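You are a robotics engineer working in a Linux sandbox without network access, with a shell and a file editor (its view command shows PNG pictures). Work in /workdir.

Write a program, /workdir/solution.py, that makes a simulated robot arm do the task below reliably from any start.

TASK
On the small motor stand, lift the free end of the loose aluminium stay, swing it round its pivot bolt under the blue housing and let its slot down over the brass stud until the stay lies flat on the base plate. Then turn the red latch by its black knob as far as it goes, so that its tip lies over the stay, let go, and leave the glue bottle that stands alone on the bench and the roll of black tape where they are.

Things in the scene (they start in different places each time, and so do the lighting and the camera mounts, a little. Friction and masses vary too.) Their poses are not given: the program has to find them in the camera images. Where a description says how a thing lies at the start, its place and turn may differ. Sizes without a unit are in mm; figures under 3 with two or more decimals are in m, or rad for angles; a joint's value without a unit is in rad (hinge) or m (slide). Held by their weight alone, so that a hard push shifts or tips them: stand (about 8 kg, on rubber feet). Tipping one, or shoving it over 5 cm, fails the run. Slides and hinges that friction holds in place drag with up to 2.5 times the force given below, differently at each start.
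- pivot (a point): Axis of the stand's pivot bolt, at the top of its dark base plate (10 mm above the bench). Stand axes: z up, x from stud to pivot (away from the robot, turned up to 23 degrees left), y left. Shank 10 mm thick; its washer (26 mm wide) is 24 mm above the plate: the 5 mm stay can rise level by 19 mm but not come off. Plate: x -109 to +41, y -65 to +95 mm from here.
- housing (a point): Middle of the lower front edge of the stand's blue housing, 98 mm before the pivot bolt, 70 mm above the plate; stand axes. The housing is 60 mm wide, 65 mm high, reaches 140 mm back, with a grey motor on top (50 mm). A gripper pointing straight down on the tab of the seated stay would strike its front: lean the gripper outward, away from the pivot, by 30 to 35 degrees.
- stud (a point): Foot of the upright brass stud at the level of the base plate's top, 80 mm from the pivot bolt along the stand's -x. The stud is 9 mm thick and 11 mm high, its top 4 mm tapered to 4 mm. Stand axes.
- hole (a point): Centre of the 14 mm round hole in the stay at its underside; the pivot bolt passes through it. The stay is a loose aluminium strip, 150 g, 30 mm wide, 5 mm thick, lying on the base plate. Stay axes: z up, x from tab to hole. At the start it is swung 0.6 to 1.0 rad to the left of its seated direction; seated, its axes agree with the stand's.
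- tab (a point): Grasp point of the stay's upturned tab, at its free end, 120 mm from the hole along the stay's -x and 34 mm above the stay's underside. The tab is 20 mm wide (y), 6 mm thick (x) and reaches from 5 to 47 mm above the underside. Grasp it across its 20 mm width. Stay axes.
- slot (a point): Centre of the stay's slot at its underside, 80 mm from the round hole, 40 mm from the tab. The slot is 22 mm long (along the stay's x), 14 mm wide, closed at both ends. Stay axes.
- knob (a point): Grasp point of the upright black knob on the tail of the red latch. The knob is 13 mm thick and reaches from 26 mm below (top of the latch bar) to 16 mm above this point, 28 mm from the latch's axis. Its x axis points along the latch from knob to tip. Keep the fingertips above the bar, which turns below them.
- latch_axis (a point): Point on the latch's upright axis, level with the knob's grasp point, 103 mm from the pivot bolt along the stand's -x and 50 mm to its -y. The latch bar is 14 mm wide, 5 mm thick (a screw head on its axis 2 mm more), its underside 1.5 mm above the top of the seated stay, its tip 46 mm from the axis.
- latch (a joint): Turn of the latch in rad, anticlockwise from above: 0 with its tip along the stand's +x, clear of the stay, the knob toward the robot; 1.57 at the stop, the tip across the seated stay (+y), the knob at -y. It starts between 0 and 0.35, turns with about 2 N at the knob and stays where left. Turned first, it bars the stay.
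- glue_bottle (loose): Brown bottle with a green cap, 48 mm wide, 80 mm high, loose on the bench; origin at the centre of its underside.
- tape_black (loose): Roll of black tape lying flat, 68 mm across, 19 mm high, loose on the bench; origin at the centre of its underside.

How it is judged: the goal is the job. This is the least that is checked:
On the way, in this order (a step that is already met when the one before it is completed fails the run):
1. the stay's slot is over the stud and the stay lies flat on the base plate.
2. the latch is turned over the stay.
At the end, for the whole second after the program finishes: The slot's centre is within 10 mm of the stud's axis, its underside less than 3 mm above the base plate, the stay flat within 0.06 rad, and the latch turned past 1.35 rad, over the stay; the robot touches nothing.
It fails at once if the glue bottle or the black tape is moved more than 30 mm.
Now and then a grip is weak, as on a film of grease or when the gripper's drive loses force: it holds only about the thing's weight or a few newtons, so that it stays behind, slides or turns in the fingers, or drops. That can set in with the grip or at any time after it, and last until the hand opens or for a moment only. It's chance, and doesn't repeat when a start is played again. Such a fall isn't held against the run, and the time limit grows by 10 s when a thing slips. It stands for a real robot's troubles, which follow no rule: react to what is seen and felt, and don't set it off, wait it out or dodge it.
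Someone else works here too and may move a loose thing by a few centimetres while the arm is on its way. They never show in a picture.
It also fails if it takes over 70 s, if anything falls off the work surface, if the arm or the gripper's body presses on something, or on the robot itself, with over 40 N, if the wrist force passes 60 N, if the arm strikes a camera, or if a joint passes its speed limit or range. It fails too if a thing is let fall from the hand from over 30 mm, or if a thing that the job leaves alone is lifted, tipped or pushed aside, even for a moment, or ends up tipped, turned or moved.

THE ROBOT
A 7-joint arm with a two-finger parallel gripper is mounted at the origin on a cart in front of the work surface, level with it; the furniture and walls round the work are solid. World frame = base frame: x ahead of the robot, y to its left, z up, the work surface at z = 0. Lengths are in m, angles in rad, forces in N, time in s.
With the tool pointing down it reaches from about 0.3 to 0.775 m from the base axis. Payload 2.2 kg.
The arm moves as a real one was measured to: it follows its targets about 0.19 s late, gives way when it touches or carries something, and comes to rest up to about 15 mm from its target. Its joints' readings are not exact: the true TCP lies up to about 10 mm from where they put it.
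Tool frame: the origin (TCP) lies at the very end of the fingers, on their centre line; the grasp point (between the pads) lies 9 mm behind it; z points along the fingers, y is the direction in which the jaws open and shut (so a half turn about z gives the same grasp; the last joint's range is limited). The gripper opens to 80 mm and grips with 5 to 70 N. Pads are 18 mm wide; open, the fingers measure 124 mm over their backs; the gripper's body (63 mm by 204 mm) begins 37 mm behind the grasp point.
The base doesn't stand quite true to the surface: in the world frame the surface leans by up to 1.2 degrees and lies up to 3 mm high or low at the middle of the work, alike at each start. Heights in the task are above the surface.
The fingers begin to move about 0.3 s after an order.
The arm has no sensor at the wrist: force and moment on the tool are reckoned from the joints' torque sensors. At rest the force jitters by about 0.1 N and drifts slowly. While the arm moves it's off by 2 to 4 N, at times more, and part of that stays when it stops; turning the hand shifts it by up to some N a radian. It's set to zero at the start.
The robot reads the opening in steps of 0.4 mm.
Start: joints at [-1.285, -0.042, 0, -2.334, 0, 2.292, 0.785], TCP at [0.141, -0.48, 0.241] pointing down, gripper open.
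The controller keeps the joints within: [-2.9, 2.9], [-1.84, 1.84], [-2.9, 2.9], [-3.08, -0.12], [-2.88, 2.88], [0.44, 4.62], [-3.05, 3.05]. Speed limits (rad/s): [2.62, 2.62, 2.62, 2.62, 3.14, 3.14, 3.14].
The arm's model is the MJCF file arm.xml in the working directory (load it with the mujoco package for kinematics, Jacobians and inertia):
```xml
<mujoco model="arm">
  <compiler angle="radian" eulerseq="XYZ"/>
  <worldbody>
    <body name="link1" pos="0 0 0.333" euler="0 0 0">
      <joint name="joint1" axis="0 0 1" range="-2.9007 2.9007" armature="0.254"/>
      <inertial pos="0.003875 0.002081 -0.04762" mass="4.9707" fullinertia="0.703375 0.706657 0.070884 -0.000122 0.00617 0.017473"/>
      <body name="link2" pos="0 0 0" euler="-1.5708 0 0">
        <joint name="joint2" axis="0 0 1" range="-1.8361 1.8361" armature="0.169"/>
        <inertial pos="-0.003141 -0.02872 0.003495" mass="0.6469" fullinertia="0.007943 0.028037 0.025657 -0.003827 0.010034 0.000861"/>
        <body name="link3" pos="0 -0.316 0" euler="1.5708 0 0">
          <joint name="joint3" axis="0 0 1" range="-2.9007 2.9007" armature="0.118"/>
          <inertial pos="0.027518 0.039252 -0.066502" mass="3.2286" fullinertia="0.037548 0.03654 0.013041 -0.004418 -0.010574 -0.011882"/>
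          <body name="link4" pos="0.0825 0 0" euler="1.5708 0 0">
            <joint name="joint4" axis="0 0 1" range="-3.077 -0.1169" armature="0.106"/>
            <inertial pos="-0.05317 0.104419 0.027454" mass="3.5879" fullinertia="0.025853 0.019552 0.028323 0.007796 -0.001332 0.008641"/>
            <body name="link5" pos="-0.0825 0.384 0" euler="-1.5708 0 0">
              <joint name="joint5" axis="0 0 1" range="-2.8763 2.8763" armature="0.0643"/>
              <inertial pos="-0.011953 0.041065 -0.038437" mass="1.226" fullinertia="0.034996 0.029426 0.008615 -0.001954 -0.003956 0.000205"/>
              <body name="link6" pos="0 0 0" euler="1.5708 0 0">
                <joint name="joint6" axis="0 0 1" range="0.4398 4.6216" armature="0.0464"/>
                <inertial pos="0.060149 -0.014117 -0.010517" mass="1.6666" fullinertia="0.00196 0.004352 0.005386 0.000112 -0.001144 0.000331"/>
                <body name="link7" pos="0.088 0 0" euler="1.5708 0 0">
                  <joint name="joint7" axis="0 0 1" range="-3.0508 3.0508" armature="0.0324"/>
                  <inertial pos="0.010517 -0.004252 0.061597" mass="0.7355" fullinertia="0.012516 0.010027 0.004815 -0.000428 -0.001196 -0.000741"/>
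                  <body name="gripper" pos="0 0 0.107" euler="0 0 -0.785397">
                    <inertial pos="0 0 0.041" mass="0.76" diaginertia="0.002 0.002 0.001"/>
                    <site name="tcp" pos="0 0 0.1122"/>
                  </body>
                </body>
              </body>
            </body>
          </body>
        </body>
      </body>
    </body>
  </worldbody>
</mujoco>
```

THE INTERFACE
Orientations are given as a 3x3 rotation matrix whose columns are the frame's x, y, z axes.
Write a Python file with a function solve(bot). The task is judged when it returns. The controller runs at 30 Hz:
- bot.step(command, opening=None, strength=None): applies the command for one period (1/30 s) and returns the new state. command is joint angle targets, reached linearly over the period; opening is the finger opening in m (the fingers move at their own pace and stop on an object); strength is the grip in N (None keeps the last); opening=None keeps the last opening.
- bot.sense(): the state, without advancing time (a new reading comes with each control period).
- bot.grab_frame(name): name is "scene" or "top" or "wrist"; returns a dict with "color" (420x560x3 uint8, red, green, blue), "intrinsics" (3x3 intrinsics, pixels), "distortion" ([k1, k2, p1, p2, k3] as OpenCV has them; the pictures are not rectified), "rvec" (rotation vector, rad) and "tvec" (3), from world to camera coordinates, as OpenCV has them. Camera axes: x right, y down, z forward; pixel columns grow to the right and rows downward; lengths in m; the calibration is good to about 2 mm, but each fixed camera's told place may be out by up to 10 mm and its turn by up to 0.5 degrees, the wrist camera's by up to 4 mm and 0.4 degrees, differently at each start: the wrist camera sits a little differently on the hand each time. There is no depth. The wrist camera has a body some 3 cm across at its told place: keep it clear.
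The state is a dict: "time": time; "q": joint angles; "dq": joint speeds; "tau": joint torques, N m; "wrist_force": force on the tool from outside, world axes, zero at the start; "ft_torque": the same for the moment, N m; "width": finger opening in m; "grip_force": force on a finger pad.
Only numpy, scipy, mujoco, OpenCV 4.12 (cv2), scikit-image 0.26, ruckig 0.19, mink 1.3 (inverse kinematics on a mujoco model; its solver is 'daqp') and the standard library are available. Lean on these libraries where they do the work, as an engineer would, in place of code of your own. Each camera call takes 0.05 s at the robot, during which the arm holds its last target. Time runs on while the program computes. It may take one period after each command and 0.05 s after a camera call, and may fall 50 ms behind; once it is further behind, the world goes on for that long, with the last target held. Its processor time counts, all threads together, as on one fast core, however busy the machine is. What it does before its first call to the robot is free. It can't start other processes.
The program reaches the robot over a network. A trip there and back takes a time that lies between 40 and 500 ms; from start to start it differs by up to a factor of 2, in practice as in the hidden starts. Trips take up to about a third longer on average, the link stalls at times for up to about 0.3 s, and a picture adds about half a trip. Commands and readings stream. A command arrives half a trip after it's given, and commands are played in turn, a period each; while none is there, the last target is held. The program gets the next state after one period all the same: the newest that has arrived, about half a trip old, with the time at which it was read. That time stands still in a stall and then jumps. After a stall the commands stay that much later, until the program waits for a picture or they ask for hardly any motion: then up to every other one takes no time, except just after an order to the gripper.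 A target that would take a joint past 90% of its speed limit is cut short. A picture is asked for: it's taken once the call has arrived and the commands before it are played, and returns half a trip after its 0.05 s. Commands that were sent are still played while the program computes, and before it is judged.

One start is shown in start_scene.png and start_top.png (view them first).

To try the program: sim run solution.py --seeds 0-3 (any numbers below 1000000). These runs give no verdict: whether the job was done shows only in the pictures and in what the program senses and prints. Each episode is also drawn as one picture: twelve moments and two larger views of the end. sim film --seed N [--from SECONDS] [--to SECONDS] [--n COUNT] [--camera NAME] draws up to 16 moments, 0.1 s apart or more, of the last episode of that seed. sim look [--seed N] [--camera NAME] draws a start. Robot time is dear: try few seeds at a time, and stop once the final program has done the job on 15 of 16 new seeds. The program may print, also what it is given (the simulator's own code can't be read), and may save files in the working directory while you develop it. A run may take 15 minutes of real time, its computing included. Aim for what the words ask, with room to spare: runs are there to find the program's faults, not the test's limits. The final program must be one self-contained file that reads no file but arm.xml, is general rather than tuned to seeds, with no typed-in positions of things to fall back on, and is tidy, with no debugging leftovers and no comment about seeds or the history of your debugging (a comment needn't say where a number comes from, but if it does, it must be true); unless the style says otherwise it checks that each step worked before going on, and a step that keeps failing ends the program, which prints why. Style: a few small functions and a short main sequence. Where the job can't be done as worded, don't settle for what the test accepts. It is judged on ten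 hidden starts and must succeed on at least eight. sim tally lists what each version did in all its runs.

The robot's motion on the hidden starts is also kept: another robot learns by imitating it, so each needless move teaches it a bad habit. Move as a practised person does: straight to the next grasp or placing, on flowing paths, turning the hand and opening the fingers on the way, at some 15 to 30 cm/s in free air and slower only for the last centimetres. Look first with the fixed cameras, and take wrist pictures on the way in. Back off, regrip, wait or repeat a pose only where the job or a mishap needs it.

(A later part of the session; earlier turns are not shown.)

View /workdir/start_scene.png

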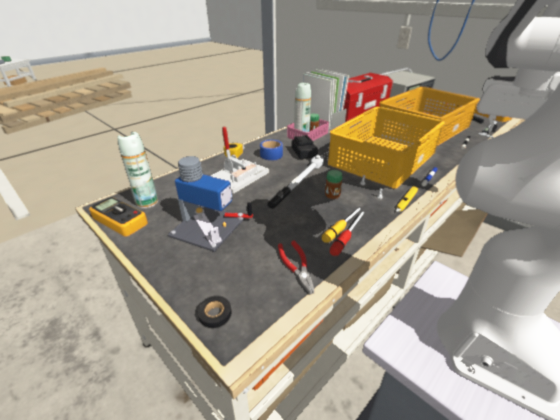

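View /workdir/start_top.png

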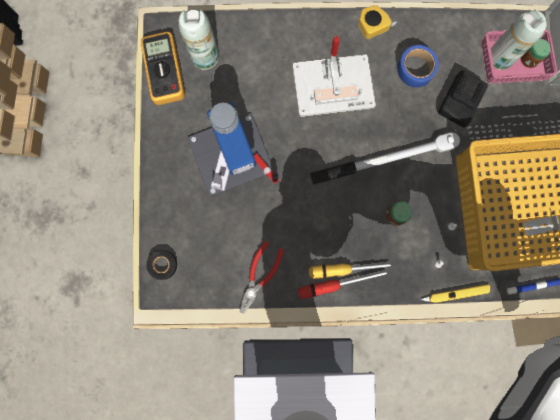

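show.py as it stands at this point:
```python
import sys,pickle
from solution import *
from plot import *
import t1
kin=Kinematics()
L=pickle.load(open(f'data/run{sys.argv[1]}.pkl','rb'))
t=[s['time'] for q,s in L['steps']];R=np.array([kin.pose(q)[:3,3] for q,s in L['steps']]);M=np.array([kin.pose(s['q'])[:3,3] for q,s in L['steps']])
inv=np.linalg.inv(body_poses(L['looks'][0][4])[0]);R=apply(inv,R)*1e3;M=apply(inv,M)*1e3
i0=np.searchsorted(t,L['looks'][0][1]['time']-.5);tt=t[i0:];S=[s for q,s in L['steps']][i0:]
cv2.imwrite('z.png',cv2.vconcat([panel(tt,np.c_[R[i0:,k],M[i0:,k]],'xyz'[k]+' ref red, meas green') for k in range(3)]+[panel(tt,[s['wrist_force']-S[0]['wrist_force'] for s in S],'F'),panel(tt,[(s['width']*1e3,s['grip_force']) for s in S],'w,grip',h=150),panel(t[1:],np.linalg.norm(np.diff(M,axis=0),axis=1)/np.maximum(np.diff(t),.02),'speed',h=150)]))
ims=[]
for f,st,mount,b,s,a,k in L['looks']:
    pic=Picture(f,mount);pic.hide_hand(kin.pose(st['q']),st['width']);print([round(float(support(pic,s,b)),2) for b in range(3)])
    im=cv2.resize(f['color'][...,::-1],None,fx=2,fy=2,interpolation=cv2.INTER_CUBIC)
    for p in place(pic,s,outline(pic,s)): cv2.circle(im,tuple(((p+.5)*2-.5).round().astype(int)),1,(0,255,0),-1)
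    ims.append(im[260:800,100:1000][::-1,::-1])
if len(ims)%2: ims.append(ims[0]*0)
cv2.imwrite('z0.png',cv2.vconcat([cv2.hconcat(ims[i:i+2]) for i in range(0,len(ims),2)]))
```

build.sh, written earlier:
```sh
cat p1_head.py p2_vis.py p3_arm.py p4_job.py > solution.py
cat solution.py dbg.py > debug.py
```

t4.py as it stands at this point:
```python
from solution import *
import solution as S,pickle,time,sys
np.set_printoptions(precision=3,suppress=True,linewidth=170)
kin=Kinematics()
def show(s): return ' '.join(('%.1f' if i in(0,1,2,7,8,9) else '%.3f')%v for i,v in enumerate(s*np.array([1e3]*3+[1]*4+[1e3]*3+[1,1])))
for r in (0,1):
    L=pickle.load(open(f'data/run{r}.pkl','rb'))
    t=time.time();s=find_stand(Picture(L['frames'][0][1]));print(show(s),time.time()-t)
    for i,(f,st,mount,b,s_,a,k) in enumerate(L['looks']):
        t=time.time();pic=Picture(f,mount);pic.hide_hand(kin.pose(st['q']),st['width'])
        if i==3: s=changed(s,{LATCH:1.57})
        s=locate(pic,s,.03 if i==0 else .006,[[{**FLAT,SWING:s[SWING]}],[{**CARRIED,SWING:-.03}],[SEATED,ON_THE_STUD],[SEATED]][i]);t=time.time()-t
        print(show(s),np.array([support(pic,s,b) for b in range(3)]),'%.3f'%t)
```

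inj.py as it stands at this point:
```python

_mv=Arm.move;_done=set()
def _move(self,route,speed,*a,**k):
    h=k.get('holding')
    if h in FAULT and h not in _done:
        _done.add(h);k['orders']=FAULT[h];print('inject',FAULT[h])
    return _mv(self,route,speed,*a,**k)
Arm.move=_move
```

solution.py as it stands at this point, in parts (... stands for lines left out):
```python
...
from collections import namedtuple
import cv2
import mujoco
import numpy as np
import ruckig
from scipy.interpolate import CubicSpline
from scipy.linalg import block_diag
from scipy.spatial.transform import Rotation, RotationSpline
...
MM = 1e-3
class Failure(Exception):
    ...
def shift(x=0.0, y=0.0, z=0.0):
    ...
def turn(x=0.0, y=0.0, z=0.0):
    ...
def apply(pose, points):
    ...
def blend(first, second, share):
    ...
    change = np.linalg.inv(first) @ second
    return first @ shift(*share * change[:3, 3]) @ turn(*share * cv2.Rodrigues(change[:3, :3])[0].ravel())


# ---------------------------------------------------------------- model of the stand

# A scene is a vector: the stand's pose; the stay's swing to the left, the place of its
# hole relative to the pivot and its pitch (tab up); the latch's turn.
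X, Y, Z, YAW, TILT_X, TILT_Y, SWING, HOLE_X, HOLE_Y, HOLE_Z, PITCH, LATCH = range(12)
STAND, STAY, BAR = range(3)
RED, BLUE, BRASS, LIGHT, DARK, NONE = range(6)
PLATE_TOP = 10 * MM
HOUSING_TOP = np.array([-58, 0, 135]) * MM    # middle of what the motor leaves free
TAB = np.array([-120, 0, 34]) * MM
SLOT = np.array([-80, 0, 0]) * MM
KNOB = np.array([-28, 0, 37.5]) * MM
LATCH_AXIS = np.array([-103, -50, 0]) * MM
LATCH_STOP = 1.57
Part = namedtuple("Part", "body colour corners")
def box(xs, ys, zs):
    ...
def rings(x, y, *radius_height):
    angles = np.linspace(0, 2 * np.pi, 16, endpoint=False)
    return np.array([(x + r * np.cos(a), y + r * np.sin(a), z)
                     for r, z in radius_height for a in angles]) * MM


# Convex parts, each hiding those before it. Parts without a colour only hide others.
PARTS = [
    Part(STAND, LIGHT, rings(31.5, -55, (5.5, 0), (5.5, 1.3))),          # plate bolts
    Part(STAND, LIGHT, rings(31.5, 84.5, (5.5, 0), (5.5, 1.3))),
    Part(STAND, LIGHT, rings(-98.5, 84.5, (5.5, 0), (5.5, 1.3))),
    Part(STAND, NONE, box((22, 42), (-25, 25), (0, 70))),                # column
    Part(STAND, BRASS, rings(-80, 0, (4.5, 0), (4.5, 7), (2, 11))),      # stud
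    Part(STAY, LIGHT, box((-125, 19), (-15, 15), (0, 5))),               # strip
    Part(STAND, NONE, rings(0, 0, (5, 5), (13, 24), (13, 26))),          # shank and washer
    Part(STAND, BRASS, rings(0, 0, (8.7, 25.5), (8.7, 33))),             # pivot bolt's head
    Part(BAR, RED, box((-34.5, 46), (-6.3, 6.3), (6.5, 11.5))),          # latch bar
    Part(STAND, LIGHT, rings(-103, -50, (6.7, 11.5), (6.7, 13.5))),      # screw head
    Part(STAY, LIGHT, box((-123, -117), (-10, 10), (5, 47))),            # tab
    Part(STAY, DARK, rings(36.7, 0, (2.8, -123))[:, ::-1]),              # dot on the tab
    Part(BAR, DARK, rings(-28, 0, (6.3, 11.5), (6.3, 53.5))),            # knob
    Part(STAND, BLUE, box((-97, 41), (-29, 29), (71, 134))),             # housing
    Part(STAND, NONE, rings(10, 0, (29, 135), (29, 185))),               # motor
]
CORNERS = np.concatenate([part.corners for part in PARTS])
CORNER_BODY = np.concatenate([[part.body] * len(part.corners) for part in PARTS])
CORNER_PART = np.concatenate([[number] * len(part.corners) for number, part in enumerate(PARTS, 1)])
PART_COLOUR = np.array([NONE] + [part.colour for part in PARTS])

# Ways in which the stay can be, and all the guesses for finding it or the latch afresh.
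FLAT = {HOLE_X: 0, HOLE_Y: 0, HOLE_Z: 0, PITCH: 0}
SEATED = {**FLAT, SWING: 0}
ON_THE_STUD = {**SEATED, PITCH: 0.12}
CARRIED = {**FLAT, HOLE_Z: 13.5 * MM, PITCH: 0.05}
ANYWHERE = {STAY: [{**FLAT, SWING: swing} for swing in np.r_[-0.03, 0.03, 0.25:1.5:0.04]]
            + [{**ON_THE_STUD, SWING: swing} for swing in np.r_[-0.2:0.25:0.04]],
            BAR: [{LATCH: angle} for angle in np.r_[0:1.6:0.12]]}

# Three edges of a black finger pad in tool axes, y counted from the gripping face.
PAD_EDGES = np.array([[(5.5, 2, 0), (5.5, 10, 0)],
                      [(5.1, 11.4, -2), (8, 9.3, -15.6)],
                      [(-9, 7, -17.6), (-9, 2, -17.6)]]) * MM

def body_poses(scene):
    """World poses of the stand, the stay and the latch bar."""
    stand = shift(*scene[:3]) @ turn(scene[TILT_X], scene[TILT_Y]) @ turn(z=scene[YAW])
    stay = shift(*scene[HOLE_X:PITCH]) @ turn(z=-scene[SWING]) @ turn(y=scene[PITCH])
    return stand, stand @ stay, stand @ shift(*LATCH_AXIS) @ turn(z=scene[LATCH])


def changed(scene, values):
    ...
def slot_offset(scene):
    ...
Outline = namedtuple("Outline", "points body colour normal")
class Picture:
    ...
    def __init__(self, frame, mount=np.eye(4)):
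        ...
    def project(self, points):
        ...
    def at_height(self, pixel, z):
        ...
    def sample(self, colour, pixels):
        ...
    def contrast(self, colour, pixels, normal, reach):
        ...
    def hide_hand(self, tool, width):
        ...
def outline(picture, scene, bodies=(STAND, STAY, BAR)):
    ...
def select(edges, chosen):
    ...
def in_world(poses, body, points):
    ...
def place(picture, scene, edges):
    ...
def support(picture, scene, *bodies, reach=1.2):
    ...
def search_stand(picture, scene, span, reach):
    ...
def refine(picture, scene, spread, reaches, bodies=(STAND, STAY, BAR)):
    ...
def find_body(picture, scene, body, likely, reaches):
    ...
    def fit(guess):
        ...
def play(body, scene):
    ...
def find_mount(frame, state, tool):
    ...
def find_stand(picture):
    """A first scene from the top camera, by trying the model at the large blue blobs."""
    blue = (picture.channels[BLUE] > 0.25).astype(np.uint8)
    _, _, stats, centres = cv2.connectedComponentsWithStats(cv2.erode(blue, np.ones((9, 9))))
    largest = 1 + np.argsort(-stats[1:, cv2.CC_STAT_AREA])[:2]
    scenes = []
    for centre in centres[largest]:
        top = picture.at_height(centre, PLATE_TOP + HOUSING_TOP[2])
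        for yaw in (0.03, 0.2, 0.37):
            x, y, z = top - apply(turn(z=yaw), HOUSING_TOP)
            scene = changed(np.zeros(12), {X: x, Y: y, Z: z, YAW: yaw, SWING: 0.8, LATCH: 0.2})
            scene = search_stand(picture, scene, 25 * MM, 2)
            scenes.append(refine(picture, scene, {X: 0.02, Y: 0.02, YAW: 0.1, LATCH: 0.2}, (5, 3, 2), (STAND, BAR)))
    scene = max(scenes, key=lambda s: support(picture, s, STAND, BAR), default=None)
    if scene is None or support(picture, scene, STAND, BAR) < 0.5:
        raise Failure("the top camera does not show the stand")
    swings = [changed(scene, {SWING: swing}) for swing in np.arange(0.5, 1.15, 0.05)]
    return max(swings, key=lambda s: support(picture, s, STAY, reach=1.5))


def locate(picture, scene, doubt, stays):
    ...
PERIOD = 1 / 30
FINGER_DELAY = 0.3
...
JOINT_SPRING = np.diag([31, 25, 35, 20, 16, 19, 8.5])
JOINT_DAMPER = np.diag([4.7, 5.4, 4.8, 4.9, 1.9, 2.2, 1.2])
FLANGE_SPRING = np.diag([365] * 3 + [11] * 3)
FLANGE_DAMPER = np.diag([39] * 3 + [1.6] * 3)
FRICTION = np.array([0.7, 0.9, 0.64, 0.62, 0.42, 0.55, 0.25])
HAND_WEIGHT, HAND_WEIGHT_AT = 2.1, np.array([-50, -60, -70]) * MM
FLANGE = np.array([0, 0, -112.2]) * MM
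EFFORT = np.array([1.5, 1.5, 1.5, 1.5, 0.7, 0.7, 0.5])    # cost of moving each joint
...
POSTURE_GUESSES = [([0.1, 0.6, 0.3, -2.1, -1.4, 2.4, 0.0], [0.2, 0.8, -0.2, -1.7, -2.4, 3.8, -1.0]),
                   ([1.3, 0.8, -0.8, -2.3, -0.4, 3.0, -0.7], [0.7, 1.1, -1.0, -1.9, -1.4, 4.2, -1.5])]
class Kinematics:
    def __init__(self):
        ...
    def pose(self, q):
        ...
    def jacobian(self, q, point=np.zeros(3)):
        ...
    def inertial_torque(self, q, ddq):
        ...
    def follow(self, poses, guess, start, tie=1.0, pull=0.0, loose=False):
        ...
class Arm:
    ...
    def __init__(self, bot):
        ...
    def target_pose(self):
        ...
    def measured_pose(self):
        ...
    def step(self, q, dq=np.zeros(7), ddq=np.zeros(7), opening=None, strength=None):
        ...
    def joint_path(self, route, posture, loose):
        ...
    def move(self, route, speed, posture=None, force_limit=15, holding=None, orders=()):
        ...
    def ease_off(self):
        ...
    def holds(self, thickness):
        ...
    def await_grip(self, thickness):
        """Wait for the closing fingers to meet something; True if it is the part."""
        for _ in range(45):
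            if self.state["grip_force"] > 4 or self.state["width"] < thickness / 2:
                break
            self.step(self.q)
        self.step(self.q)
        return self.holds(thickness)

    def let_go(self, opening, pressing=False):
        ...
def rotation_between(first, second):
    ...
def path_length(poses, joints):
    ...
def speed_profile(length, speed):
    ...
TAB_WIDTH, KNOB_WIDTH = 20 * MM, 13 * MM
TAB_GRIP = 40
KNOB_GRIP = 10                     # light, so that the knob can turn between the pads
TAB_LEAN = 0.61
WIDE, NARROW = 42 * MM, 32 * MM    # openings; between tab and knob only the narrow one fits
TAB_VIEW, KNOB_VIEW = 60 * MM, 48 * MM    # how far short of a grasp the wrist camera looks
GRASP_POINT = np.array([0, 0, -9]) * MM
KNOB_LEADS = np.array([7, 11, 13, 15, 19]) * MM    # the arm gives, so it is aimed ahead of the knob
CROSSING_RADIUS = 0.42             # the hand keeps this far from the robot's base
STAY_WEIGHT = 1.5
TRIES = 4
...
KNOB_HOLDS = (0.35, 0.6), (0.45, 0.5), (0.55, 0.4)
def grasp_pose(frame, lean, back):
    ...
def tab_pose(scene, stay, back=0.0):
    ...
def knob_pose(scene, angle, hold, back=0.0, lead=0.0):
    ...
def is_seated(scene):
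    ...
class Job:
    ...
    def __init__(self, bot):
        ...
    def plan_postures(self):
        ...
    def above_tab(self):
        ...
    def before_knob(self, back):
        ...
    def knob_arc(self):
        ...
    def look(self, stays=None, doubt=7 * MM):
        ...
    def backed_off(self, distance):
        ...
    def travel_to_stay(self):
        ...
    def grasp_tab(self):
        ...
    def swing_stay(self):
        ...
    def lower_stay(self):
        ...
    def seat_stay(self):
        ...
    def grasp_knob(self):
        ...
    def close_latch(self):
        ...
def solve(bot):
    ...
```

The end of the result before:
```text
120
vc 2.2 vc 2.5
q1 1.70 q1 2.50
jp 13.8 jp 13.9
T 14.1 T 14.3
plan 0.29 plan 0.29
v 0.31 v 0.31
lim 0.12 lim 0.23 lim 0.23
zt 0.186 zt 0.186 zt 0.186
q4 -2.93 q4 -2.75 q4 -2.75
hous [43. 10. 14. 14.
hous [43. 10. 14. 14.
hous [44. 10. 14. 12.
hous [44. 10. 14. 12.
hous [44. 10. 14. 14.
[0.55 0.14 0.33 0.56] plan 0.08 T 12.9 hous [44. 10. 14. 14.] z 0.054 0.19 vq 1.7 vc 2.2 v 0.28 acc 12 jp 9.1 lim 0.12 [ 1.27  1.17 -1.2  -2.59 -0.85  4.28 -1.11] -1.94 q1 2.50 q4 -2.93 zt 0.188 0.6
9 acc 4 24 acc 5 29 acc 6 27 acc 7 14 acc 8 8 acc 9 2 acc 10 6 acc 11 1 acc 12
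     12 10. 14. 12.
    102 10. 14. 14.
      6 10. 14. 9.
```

```bash
cd /workdir; cat > t8.py <<'E'
exec(open('t4.py').read().split('for r in')[0])
rng=np.random.default_rng(0);bad=0;n=0;E=[]
for r in [0,1]+list(range(3,13)):
    f,st,mount,b,s,a,k=pickle.load(open(f'data/run{r}.pkl','rb'))['looks'][0]
    pic=Picture(f,mount);pic.hide_hand(kin.pose(st['q']),st['width'])
    tab=lambda s:apply(body_poses(s)[1],TAB)
    for i in range(12):
        p=changed(s,{**FLAT,X:s[X]+rng.uniform(-.027,.027),Y:s[Y]+rng.uniform(-.027,.027),Z:.01,YAW:s[YAW]+rng.uniform(-.04,.04),TILT_X:0,TILT_Y:0,SWING:s[SWING]+rng.uniform(-.4,.4),LATCH:s[LATCH]+rng.uniform(-.1,.1)})
        o=locate(pic,p,.03,[FLAT]);n+=1
        e=np.linalg.norm(tab(o)-tab(s))*1e3 if o is not None else -1;E.append(e)
        if e>2 or e<0: print(r,e,show(p-s),'|',o is not None and (show(o-s),support(pic,o,0,2),support(pic,o,1)))
print(n,np.percentile(E,[50,95,100]))
E
python t8.py; sed -n '/the job$/,$p' solution.py; awk 'length>110' solution.py; wc -l solution.py
```

```text
0 2.6193432992427965 7.4 -12.4 -3.6 -0.037 0.000 -0.001 -0.387 -0.3 -0.3 0.0 0.008 0.063 | ('1.6 -2.2 -1.1 -0.007 -0.005 -0.000 -0.011 0.9 1.0 -0.0 0.000 0.011', np.float32(0.9910219), np.float32(0.9556813))
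0 2.315502464273798 22.3 5.8 -3.6 0.018 0.000 -0.001 0.035 -0.3 -0.3 0.0 0.008 0.087 | ('1.4 -1.9 -1.1 -0.006 -0.005 -0.000 -0.009 0.8 0.9 -0.0 0.001 0.009', np.float32(0.98985714), np.float32(0.9574839))
0 2.490822546453744 17.1 -26.9 -3.6 0.029 0.000 -0.001 -0.373 -0.3 -0.3 0.0 0.008 0.046 | ('1.5 -2.0 -1.1 -0.006 -0.005 -0.000 -0.009 0.9 0.9 -0.0 -0.000 0.011', np.float32(0.98992234), np.float32(0.94425225))
0 2.452067612804777 -17.5 19.6 -3.6 0.003 0.000 -0.001 -0.160 -0.3 -0.3 0.0 0.008 -0.015 | ('1.5 -2.0 -1.1 -0.006 -0.006 -0.000 -0.009 0.8 0.9 -0.0 0.000 0.002', np.float32(0.98982763), np.float32(0.9559433))
0 2.414183263840639 -25.5 -20.3 -3.6 0.014 0.000 -0.001 0.118 -0.3 -0.3 0.0 0.008 0.023 | ('1.4 -2.0 -1.1 -0.006 -0.005 -0.000 -0.008 0.8 0.9 -0.0 0.001 0.005', np.float32(0.9899289), np.float32(0.9564874))
0 2.4377996602418355 -6.3 26.8 -3.6 0.038 0.000 -0.001 0.148 -0.3 -0.3 0.0 0.008 0.030 | ('1.4 -2.0 -1.1 -0.005 -0.005 -0.000 -0.008 0.8 0.8 -0.0 0.000 0.004', np.float32(0.9898334), np.float32(0.9551487))
0 2.5415920385319444 10.2 -6.0 -3.6 -0.029 0.000 -0.001 0.177 -0.3 -0.3 0.0 0.008 0.005 | ('1.5 -2.1 -1.1 -0.007 -0.005 -0.001 -0.010 0.9 1.0 -0.0 0.001 0.010', np.float32(0.9901081), np.float32(0.9557792))
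0 2.4763184796873365 -10.2 -0.8 -3.6 0.031 0.000 -0.001 0.347 -0.3 -0.3 0.0 0.008 -0.028 | ('1.4 -2.0 -1.1 -0.006 -0.005 -0.000 -0.008 0.8 0.8 -0.0 0.000 0.004', np.float32(0.9903667), np.float32(0.9456678))
0 2.490177294615669 3.9 -9.6 -3.6 0.008 0.000 -0.001 -0.130 -0.3 -0.3 0.0 0.008 -0.022 | ('1.5 -2.0 -1.1 -0.006 -0.005 -0.000 -0.009 0.9 0.9 -0.0 0.000 0.006', np.float32(0.9898599), np.float32(0.95569927))
0 2.4707163509907946 21.1 -14.7 -3.6 0.010 0.000 -0.001 -0.333 -0.3 -0.3 0.0 0.008 0.067 | ('1.5 -2.1 -1.1 -0.006 -0.005 -0.001 -0.009 0.8 0.9 -0.0 0.001 0.010', np.float32(0.990232), np.float32(0.955638))
0 2.3087518326609535 15.5 -14.1 -3.6 0.030 0.000 -0.001 -0.353 -0.3 -0.3 0.0 0.008 -0.033 | ('1.4 -2.0 -1.1 -0.005 -0.005 -0.000 -0.008 0.8 0.9 -0.0 0.001 0.011', np.float32(0.989983), np.float32(0.95680076))
0 2.291153236685852 -18.9 -2.7 -3.6 0.024 0.000 -0.001 -0.215 -0.3 -0.3 0.0 0.008 -0.090 | ('1.4 -2.0 -1.1 -0.005 -0.005 0.000 -0.009 0.8 0.9 -0.0 0.001 0.000', np.float32(0.9901185), np.float32(0.95802593))
144 [0.111 2.434 2.619]
# ---------------------------------------------------------------- the job

TAB_WIDTH, KNOB_WIDTH = 20 * MM, 13 * MM
TAB_GRIP = 40
KNOB_GRIP = 10                     # light, so that the knob can turn between the pads
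TAB_LEAN = 0.61
WIDE, NARROW = 42 * MM, 32 * MM    # openings; between tab and knob only the narrow one fits
TAB_VIEW, KNOB_VIEW = 60 * MM, 48 * MM    # how far short of a grasp the wrist camera looks
GRASP_POINT = np.array([0, 0, -9]) * MM
KNOB_LEADS = np.array([7, 11, 13, 15, 19]) * MM    # the arm gives, so it is aimed ahead of the knob
CROSSING_RADIUS = 0.42             # the hand keeps this far from the robot's base
STAY_WEIGHT = 1.5
TRIES = 4

# Ways to hold the knob, each reaching farther than the one before: the hand's lean, and
# the share of the latch's turn that the hand joins in.
KNOB_HOLDS = (0.35, 0.6), (0.45, 0.5), (0.55, 0.4)


def grasp_pose(frame, lean, back):
    """The tool `back` short of gripping at a frame's origin, leaning toward its -x.

    The wrist camera is on the low side, clear of the housing and looking in under it.
    """
    return frame @ turn(y=np.pi - lean) @ shift(z=-GRASP_POINT[2] - back)


def tab_pose(scene, stay, back=0.0):
    """The hand at the tab; it follows the stay's pitch only as far as the housing allows."""
    scene = changed(scene, stay)
    frame = body_poses(scene)[STAY] @ shift(*TAB) @ turn(y=min(CARRIED[PITCH] - scene[PITCH], 0))
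    return grasp_pose(frame @ shift(x=-1 * MM), TAB_LEAN, back)


def knob_pose(scene, angle, hold, back=0.0, lead=0.0):
    """The hand at the knob, or ahead of it by `lead` in the direction of its travel."""
    lean, share = hold
    knob = body_poses(changed(scene, {LATCH: angle}))[BAR] @ shift(*KNOB)
    return grasp_pose(knob @ shift(y=-lead) @ turn(z=(share - 1) * angle), lean, back)


def is_seated(scene):
    offset = slot_offset(scene)
    return np.linalg.norm(offset[:2]) < 7 * MM and offset[2] < 3 * MM


class Job:
    """The arm, what it knows of the scene, and the steps of the job."""

    def __init__(self, bot):
        self.bot = bot
        self.arm = Arm(bot)
        self.scene = find_stand(Picture(bot.grab_frame("top")))
        self.mount = find_mount(bot.grab_frame("wrist"), self.arm.state, self.arm.measured_pose())
        for self.hold in KNOB_HOLDS:
            self.postures = self.plan_postures()
            if self.postures["latch shut"][3] < -0.9:    # the elbow stays bent
                break

    def plan_postures(self):
        """Postures for the whole job, chosen at once so that the arm never has to re-arrange."""
        scene, arc = self.scene, self.knob_arc()
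        poses = {"above": self.above_tab(),
                 "tab view": tab_pose(scene, FLAT, TAB_VIEW),
                 "tab": tab_pose(scene, FLAT),
                 "half swung": tab_pose(scene, {**CARRIED, SWING: scene[SWING] / 2}),
                 "over stud": tab_pose(scene, {**CARRIED, SWING: 0}),
                 "seated": tab_pose(scene, SEATED),
                 "left": tab_pose(scene, SEATED, 30 * MM),
                 "knob view": self.before_knob(KNOB_VIEW),
                 "knob": self.before_knob(0),
                 "half turned": arc[2],
                 "latch shut": arc[-1]}
        plans = [self.arm.kin.follow(list(poses.values()), np.linspace(*ends, len(poses)), self.arm.q, tie=0.15)
                 for ends in POSTURE_GUESSES]
        return dict(zip(poses, min(plans, key=lambda plan: plan[1])[0]))

    def above_tab(self):
        return shift(z=45 * MM) @ tab_pose(self.scene, FLAT, 90 * MM)

    def before_knob(self, back):
        return knob_pose(self.scene, self.scene[LATCH], self.hold, back)

    def knob_arc(self):
        angles = np.linspace(self.scene[LATCH], LATCH_STOP, len(KNOB_LEADS) + 1)[1:]
        return [knob_pose(self.scene, angle, self.hold, lead=lead) for angle, lead in zip(angles, KNOB_LEADS)]

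    def look(self, stays=None, doubt=7 * MM):
        """Bring the scene up to date from a wrist picture, given the stay's likely poses."""
        for wider in (0, 20 * MM, 40 * MM):
            picture = Picture(self.bot.grab_frame("wrist"), self.mount)
            self.arm.state = self.bot.sense()
            picture.hide_hand(self.arm.measured_pose(), self.arm.state["width"])
            scene = locate(picture, self.scene, doubt + wider, stays)
            if scene is not None:
                self.scene = scene
                return
        raise Failure("the wrist camera cannot make out the stand, the stay and the latch")

    def backed_off(self, distance):
        return self.arm.target_pose() @ shift(z=-distance)

    def travel_to_stay(self):
        """Cross the bench above the things on it, come down before the tab and look at the stay."""
        start, above = self.arm.target_pose(), self.above_tab()
        route = []
        for share in (0.3, 0.6):
            pose = self.arm.kin.pose(self.arm.q + share * (self.postures["above"] - self.arm.q))
            x, y, z = blend(start, above, share)[:3, 3]
            outward = max(1, CROSSING_RADIUS / np.hypot(x, y))
            pose[:3, 3] = outward * x, outward * y, z
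            route.append(pose)
        route += [above, tab_pose(self.scene, FLAT, TAB_VIEW)]
        if not self.arm.move(route, 0.29, self.postures["tab view"], force_limit=35, orders=[(2.5, WIDE, TAB_GRIP)]):
            raise Failure("the arm ran into something on its way to the stand")
        self.look([FLAT], doubt=30 * MM)

    def grasp_tab(self):
        route = [tab_pose(self.scene, {}, back) for back in (35 * MM, 18 * MM, 0)]
        opening = WIDE if self.scene[SWING] > 0.2 else NARROW
        orders = [(np.inf, opening, TAB_GRIP), (FINGER_DELAY + 0.1, 0.0, TAB_GRIP)]
        return self.arm.move(route, 0.15, force_limit=10, orders=orders) and self.arm.await_grip(TAB_WIDTH)

    def swing_stay(self):
        """Lift the stay, swing it over the stud and look at it; False if it was lost."""
        start = self.scene[SWING]
        swings = np.linspace(0, 0.85 * start, int(abs(start) / 0.18) + 1)[::-1]
        route = [tab_pose(self.scene, {**CARRIED, SWING: swing}) for swing in swings]
        route.insert(0, blend(self.arm.target_pose(), tab_pose(self.scene, CARRIED), 0.65))
        self.arm.payload = STAY_WEIGHT
        self.arm.move(route, 0.17, self.postures["over stud"], holding=TAB_WIDTH)
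        if not self.arm.holds(TAB_WIDTH):
            return False
        x, y, _ = apply(np.linalg.inv(body_poses(self.scene)[STAND]) @ self.arm.measured_pose(), GRASP_POINT)
        self.look([{**CARRIED, SWING: np.arctan2(y, -x)}])
        return self.arm.holds(TAB_WIDTH)

    def lower_stay(self):
        """Set the stay down, allowing for how it sits in the fingers; True if over the stud."""
        over_stud = abs(self.scene[SWING]) < 0.15
        stay = body_poses(self.scene)[STAY]
        _, aside, up = TAB - apply(np.linalg.inv(stay) @ self.arm.target_pose(), GRASP_POINT)
        down = {**SEATED, SWING: 0 if over_stud else self.scene[SWING], HOLE_Y: -aside, HOLE_Z: -up - 2 * MM}
        route = [tab_pose(self.scene, down)]
        if slot_offset(self.scene)[2] > 14 * MM:
            route.insert(0, tab_pose(self.scene, {**down, HOLE_Z: 10.5 * MM - up, PITCH: 0.04}))
        self.arm.payload = 0.0
        lowered = self.arm.move(route, 0.08, force_limit=12, orders=[(0.22, NARROW, TAB_GRIP)])
        return lowered and over_stud

    def seat_stay(self):
        """Seat the stay, ending with the hand in front of the knob if all goes well."""
        for _ in range(TRIES):
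            placed = self.grasp_tab() and self.swing_stay() and self.lower_stay()
            self.arm.let_go(NARROW)
            if placed:
                view = self.before_knob(KNOB_VIEW)
                route = [self.backed_off(20 * MM), blend(self.backed_off(50 * MM), view, 0.25), view]
                self.arm.move(route, 0.24, self.postures["knob view"])
            else:
                self.arm.move([self.backed_off(45 * MM)], 0.2, force_limit=30)
            self.look([SEATED, ON_THE_STUD] if placed else [])
            if is_seated(self.scene):
                return
            print("the stay was missed, blocked or has slipped, and is not seated")
        raise Failure("the stay's slot does not go down over the stud")

    def grasp_knob(self):
        route = [self.before_knob(back) for back in (34 * MM, 17 * MM, 0)]
        orders = [(FINGER_DELAY + 0.1, 0.0, KNOB_GRIP)]
        return self.arm.move(route, 0.15, force_limit=10, orders=orders) and self.arm.await_grip(KNOB_WIDTH)

    def close_latch(self):
        for _ in range(TRIES):
            if self.grasp_knob():
                self.arm.move(self.knob_arc(), 0.14, self.postures["latch shut"], force_limit=22, holding=KNOB_WIDTH)
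                self.scene[LATCH] = LATCH_STOP
            self.arm.let_go(NARROW, pressing=True)
            self.arm.move([self.backed_off(80 * MM)], 0.22, force_limit=30)
            self.look()
            if self.scene[LATCH] > LATCH_STOP - 0.04:
                return
            print(f"the latch has only reached {self.scene[LATCH]:.2f} rad")
        raise Failure("the latch does not reach its stop")


def solve(bot):
    try:
        job = Job(bot)
        job.travel_to_stay()
        job.seat_stay()
        job.close_latch()
        print(f"done: the stay is seated and the latch stands at {job.scene[LATCH]:.2f} rad")
    except Failure as failure:
        print("stopped:", failure)
        ranked = sorted(ANYWHERE[body], key=lambda g: -support(picture, changed(scene, g), body, reach=reaches[1]))
    return {SWING: 0.2, HOLE_X: 1.2 * MM, HOLE_Y: 1.2 * MM, PITCH: 0.05, HOLE_Z: 0.1 * MM + abs(scene[HOLE_Z]) / 4}
            scenes.append(refine(picture, scene, {X: 0.02, Y: 0.02, YAW: 0.1, LATCH: 0.2}, (5, 3, 2), (STAND, BAR)))
        plans = [self.arm.kin.follow(list(poses.values()), np.linspace(*ends, len(poses)), self.arm.q, tie=0.15)
        if not self.arm.move(route, 0.29, self.postures["tab view"], force_limit=35, orders=[(2.5, WIDE, TAB_GRIP)]):
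                self.arm.move(self.knob_arc(), 0.14, self.postures["latch shut"], force_limit=22, holding=KNOB_WIDTH)
754 solution.py
```

```bash
cd /workdir; python - <<'E'
def sub(fn,*pairs):
    s=open(fn).read()
    for a,b in pairs:
        assert a in s,a
        s=s.replace(a,b)
    open(fn,'w').write(s)
sub('p2_vis.py',
("        ranked = sorted(ANYWHERE[body], key=lambda g: -support(picture, changed(scene, g), body, reach=reaches[1]))","        ranked = sorted(ANYWHERE[body],\n                        key=lambda guess: -support(picture, changed(scene, guess), body, reach=reaches[1]))"),
("PITCH: 0.05, HOLE_Z: 0.1 * MM","PITCH: 0.05,\n            HOLE_Z: 0.1 * MM"),
("            scenes.append(refine(picture, scene, {X: 0.02, Y: 0.02, YAW: 0.1, LATCH: 0.2}, (5","            scenes.append(refine(picture, scene, spread, (5"),
("    scenes = []\n    for centre","    spread = {X: 0.02, Y: 0.02, YAW: 0.1, LATCH: 0.2}\n    scenes = []\n    for centre"),
("RED, BLUE, BRASS","RED, BLUE, BRASS"))
sub('p3_arm.py',('if self.state["grip_force"] > 4 or self.state["width"] < thickness / 2:','gripped = self.holds(thickness) and self.state["grip_force"] > 4\n            if gripped or self.state["width"] < thickness / 2:'))
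sub('p4_job.py',
("        for self.hold in KNOB_HOLDS:\n","        for hold in KNOB_HOLDS:\n            self.hold = hold\n"),
("len(poses)), self.arm.q, tie=0.15)\n","len(poses)),\n                                     self.arm.q, tie=0.15)\n"),
('''        if not self.arm.move(route, 0.29, self.postures["tab view"], force_limit=35, orders=[(2.5, WIDE, TAB_GRIP)]):''','''        orders = [(2.5, WIDE, TAB_GRIP)]
        if not self.arm.move(route, 0.29, self.postures["tab view"], force_limit=35, orders=orders):'''),
('["latch shut"], force_limit=22','["latch shut"],\n                              force_limit=22'),
("    def close_latch(self):\n",'    def close_latch(self):\n        """Take the knob round to the stop, let go, draw back and check the latch."""\n'),
("self.scene[LATCH] = LATCH_STOP\n","self.scene[LATCH] = LATCH_STOP    # where the next look starts its search\n"))
E
sh build.sh; mk(){ (cat solution.py; echo "FAULT=$2"; cat inj.py dbg.py) > $1.py; }
mk fa "{TAB_WIDTH:[(.77,.028,40)],KNOB_WIDTH:[(1.3,.03,10)]}; KNOB_HOLDS=KNOB_HOLDS[2:]"; sim run fa.py --seeds 10-11
```

```text
seed 10: ran (18.62 s, 0.62 s of it while the program computed)
  peaks (forces smoothed over 0.04 s; joint_speed as a share of its limit): {'wrist_N': 14.98, 'joint_speed': 0.32}
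  printed:
    4.9 look 673.8 173.1 11.7 0.076 -0.006 -0.004 0.675 0.3 0.5 0.0 -0.003 0.168 slot [17.9 50.5 -0.2] trk [-0.6 -0.7  1.3] cpu 0.10 
    inject [(0.77, 0.028, 40)]
    7.6 move cut 0.0234 [3.3505 2.8645 0.0958]
    8.7 look 670.4 173.3 9.4 0.066 -0.016 -0.002 0.039 0.5 -1.5 0.0 0.007 0.148 slot [0.5 1.7 0.5] trk [-0.4 -3.  -1. ] cpu 0.28 
    inject [(1.3, 0.03, 10)]
    11.0 move cut 0.01794 [0.497  3.7677 1.644 ]
    12.3 look 668.3 172.9 8.1 0.080 -0.015 -0.001 0.039 0.5 -1.5 0.0 0.007 0.160 slot [0.5 1.7 0.5] trk [-0.7 -2.7 -1. ] cpu 0.13 
    the latch has only reached 0.16 rad
    17.2 look 666.5 173.1 6.2 0.077 -0.017 -0.007 0.039 0.5 -1.5 0.0 0.007 1.566 slot [0.5 1.7 0.5] trk [-0.2  0.9 -1.1] cpu 0.11 
    done: the stay is seated and the latch stands at 1.57 rad
    log 14
seed 11: ran (18.91 s, 0.64 s of it while the program computed)
  peaks (forces smoothed over 0.04 s; joint_speed as a share of its limit): {'wrist_N': 10.47, 'joint_speed': 0.33}
  printed:
    4.9 look 632.4 182.4 12.8 0.025 -0.001 -0.011 0.960 -0.1 -0.0 -0.0 -0.006 0.351 slot [34.  65.5 -0.5] trk [-0.7 -0.8  1.6] cpu 0.10 
    inject [(0.77, 0.028, 40)]
    7.9 move cut 0.02418 [-5.0635  3.8299 -0.7205]
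    9.0 look 627.2 183.3 10.1 0.019 -0.006 -0.004 0.025 0.5 -0.8 0.0 0.009 0.341 slot [0.5 1.3 0.7] trk [-0.6 -0.7 -0.7] cpu 0.28 
    inject [(1.3, 0.03, 10)]
    11.4 move cut 0.01755 [-6.3624  2.8257 -1.0069]
    12.8 look 626.8 184.3 6.9 0.029 -0.003 -0.006 0.025 0.5 -0.8 0.0 0.009 0.642 slot [0.5 1.3 0.7] trk [-0.4 -0.  -0.7] cpu 0.11 
    the latch has only reached 0.64 rad
    17.4 look 622.8 183.6 6.3 0.033 -0.006 -0.008 0.025 0.5 -0.8 0.0 0.009 1.567 slot [0.5 1.3 0.7] trk [-0.4  0.8 -0.9] cpu 0.11 
    done: the stay is seated and the latch stands at 1.57 rad
    log 13
seed 10 drawn, picture: /workdir/pics/film_18_10.png
seed 11 drawn, picture: /workdir/pics/film_18_11.png
2 run
```

```bash
cd /workdir; (cat solution.py; echo "FAULT={TAB_WIDTH:[(.5,.028,40)]}"; sed "s/_done.add(h);/_done.add(h);route=route[:-2]+[blend(route[-2],route[-1],.12)];/" inj.py; cat dbg.py) > fa.py; sim run fa.py --seeds 12; python show.py 15
```

View /workdir/z0.png

```text
seed 12: ran (19.65 s, 0.57 s of it while the program computed)
  peaks (forces smoothed over 0.04 s; joint_speed as a share of its limit): {'wrist_N': 13.76, 'joint_speed': 0.47}
  printed:
    4.9 look 634.5 210.4 12.8 0.083 -0.004 -0.003 0.964 0.5 0.7 0.0 -0.007 0.317 slot [34.9 66.4 -0.6] trk [-0.8 -1.   1.8] cpu 0.12 
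    inject [(0.5, 0.028, 40)]
    8.0 move cut 0.02496 [-0.068   2.9274  0.3166]
    9.1 look 631.5 211.2 10.4 0.076 -0.009 -0.003 0.132 -0.1 -0.6 0.0 0.135 0.321 slot [ 1.3  9.8 10.8] trk [-0.7 -0.3 -0.8] cpu 0.44 
    the stay was missed, blocked or has slipped, and is not seated
    10.4 move cut 0.017159999999999998 [-1.2083  2.4339  3.5747]
    12.2 look 631.9 211.3 10.4 0.078 -0.012 -0.007 0.053 0.3 -1.8 0.0 0.002 0.328 slot [0.5 2.4 0.2] trk [-0.4 -0.7 -0.8] cpu 0.29 
    18.2 look 626.4 210.5 10.2 0.085 -0.016 -0.003 0.053 0.3 -1.8 0.0 0.002 1.567 slot [0.5 2.4 0.2] trk [-0.3 -0.2 -1.5] cpu 0.20 
    done: the stay is seated and the latch stands at 1.57 rad
    log 15
seed 12 drawn, picture: /workdir/pics/film_19_12.png
1 run
[0.99, 0.92, 1.0]
[1.0, 0.45, 0.91]
[0.98, 0.88, 0.92]
[0.97, 0.74, 0.88]
```

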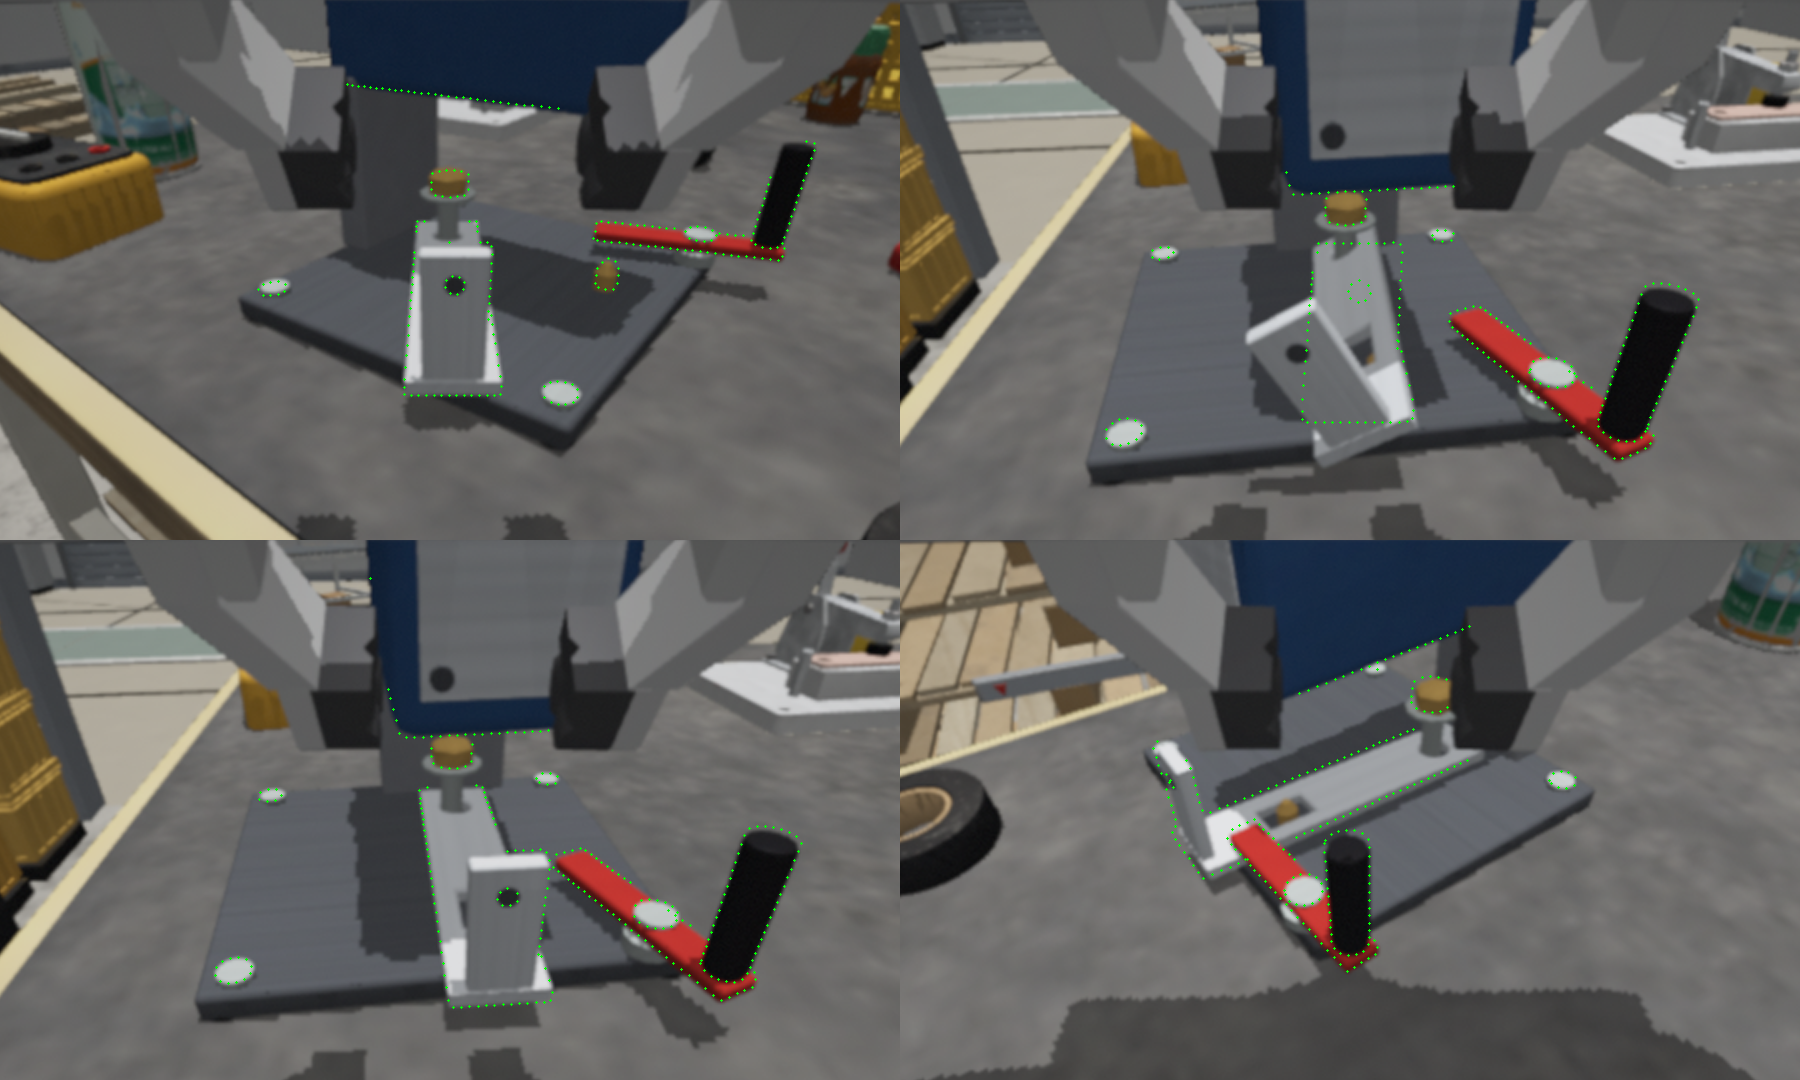

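```bash
cd /workdir; python - <<'E'
def sub(fn,*pairs):
    s=open(fn).read()
    for a,b in pairs:
        assert a in s,a
        s=s.replace(a,b)
    open(fn,'w').write(s)
sub('p2_vis.py',
("PITCH, LATCH = range(12)","PITCH, ROLL, LATCH = range(13)"),
("relative to the pivot and its pitch (tab up); the","relative to the pivot, its pitch (tab up) and roll; the"),
("np.zeros(12)","np.zeros(LATCH + 1)"),
("turn(y=scene[PITCH])\n    return stand, stand @ stay,","turn(y=scene[PITCH])\n    return stand, stand @ stay @ turn(x=scene[ROLL]),"),
("HOLE_Z: 0, PITCH: 0}","HOLE_Z: 0, PITCH: 0, ROLL: 0}"),
("ON_THE_STUD = {**SEATED, PITCH: 0.12}\n","ON_THE_STUD = {**SEATED, PITCH: 0.12}\nLEANING_ON_THE_STUD = {**FLAT, HOLE_Z: 6.5 * MM}    # rolled, with one edge on the plate\n"),
("np.r_[-0.2:0.25:0.04]],","np.r_[-0.2:0.25:0.04]]\n            + [{**LEANING_ON_THE_STUD, SWING: side * swing, ROLL: -side * roll} for side in (1, -1)\n               for swing, roll in ((0.08, 0.5), (0.11, 0.5), (0.14, 0.45), (0.17, 0.4), (0.2, 0.4))],"),
("abs(scene[HOLE_Z]) / 4}","abs(scene[HOLE_Z]) / 4, ROLL: 0.001 + abs(scene[ROLL]) / 4}"))
s=open('p4_job.py').read()
a=s.index('def tab_pose');b=s.index('def knob_pose')
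s=s[:a]+'''def tab_pose(scene, stay, back=0.0):
    """The hand at the tab, with the stay placed as given."""
    frame = body_poses(changed(scene, stay))[STAY] @ shift(*TAB)
    return grasp_pose(frame @ shift(x=-1 * MM), TAB_LEAN, back)


def righted(scene):
    """The scene once level fingers have closed on the tab, which sets a tilted stay upright."""
    stand, stay, _ = body_poses(scene)
    x, y, z = apply(np.linalg.inv(stand) @ stay, TAB)
    return changed(scene, {**FLAT, SWING: np.arctan2(y, -x), HOLE_Z: z - TAB[2]})


'''+s[b:]
s=s.replace("    def grasp_tab(self):\n","    def grasp_tab(self):\n        self.scene = righted(self.scene)\n").replace("SWING] > 0.2 else","SWING] > 0.15 else")
open('p4_job.py','w').write(s)
sub('dbg.py',("+[1,1])","+[1,1,1])"))
sub('off.py',("np.zeros(12)","np.zeros(13)"))
sub('t4.py',("+[1,1])","+[1,1,1])"))
E
sh build.sh; cat > t9.py <<'E'
exec(open('t4.py').read().split('for r in')[0])
for r in range(3,16):
  for i,(f,st,mount,b,s,a,k) in enumerate(pickle.load(open(f'data/run{r}.pkl','rb'))['looks']):
    if not a or r<10 and a[0]==[{7:0,8:0,9:0,10:0,6:0}]: continue
    pic=Picture(f,mount);pic.hide_hand(kin.pose(st['q']),st['width']);b=np.insert(b,11,0);s=np.insert(s,11,0)
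    o=locate(pic,b,k.get('doubt',.007),a[0])
    d=np.linalg.norm(apply(body_poses(o)[1],TAB)-apply(body_poses(s)[1],TAB))*1e3
    if d>1.5: print(r,i,d,show(o),support(pic,o,1),show(righted(o)))
E
python t9.py;  (cat solution.py; echo "FAULT={TAB_WIDTH:[(.5,.028,40)]}"; sed "s/_done.add(h);/_done.add(h);route=route[:-2]+[blend(route[-2],route[-1],.12)];/" inj.py; cat dbg.py) > fa.py; sim run fa.py --seeds 12-13
```

```text
15 1 20.086823202714292 631.8 211.2 10.2 0.077 -0.008 -0.003 0.106 0.5 -1.1 7.0 -0.002 -0.529 0.323 0.95480365 631.8 211.2 10.2 0.077 -0.008 -0.003 0.240 0.0 0.0 2.1 0.000 0.000 0.323
seed 12: ran (21.41 s, 0.53 s of it while the program computed)
  peaks (forces smoothed over 0.04 s; joint_speed as a share of its limit): {'wrist_N': 12.86, 'joint_speed': 0.37}
  printed:
    4.8 look 634.4 210.3 12.8 0.083 -0.004 -0.003 0.964 0.5 0.7 0.0 -0.007 0.000 0.320 slot [34.9 66.4 -0.6] trk [-0.8 -1.   1.8] cpu 0.08 
    inject [(0.5, 0.028, 40)]
    7.9 move cut 0.02496 [ 1.121   2.2274 -0.3396]
    9.1 look 631.7 211.3 10.4 0.078 -0.009 -0.004 0.305 0.5 -0.4 -0.0 -0.010 -0.000 0.324 slot [ 4.2 23.5 -0.8] trk [-0.7 -0.3 -0.8] cpu 0.37 
    the stay was missed, blocked or has slipped, and is not seated
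    12.2 look 631.4 211.1 9.4 0.083 -0.006 -0.003 0.007 -0.9 -0.1 13.7 0.050 -0.000 0.313 slot [-0.8  0.4 17.6] trk [ 0.  -0.4  0.2] cpu 0.08 
    15.2 look 631.8 211.5 8.8 0.082 -0.007 -0.014 -0.003 0.9 0.7 0.0 0.003 0.000 0.310 slot [0.9 0.4 0.3] trk [-0.8  0.1  0. ] cpu 0.10 
    20.1 look 626.9 210.8 9.8 0.084 -0.012 -0.008 -0.003 0.9 0.7 0.0 0.003 0.000 1.573 slot [0.9 0.4 0.3] trk [-0.4 -0.1 -1.5] cpu 0.05 
    done: the stay is seated and the latch stands at 1.57 rad
    log 17
seed 13: ran (10.75 s, 0.72 s of it while the program computed)
  peaks (forces smoothed over 0.04 s; joint_speed as a share of its limit): {'wrist_N': 1.75, 'joint_speed': 0.32}
  printed:
    5.1 look 675.7 199.7 12.1 0.117 0.000 -0.004 1.004 1.0 1.0 -0.0 -0.007 0.000 0.310 slot [38.  68.5 -0.6] trk [-0.8 -1.   1.8] cpu 0.07 
    inject [(0.5, 0.028, 40)]
    stopped: the wrist camera cannot make out the stand, the stay and the latch
    log 16
seed 12 drawn, picture: /workdir/pics/film_21_12.png
seed 13 drawn, picture: /workdir/pics/film_21_13.png
2 run
```

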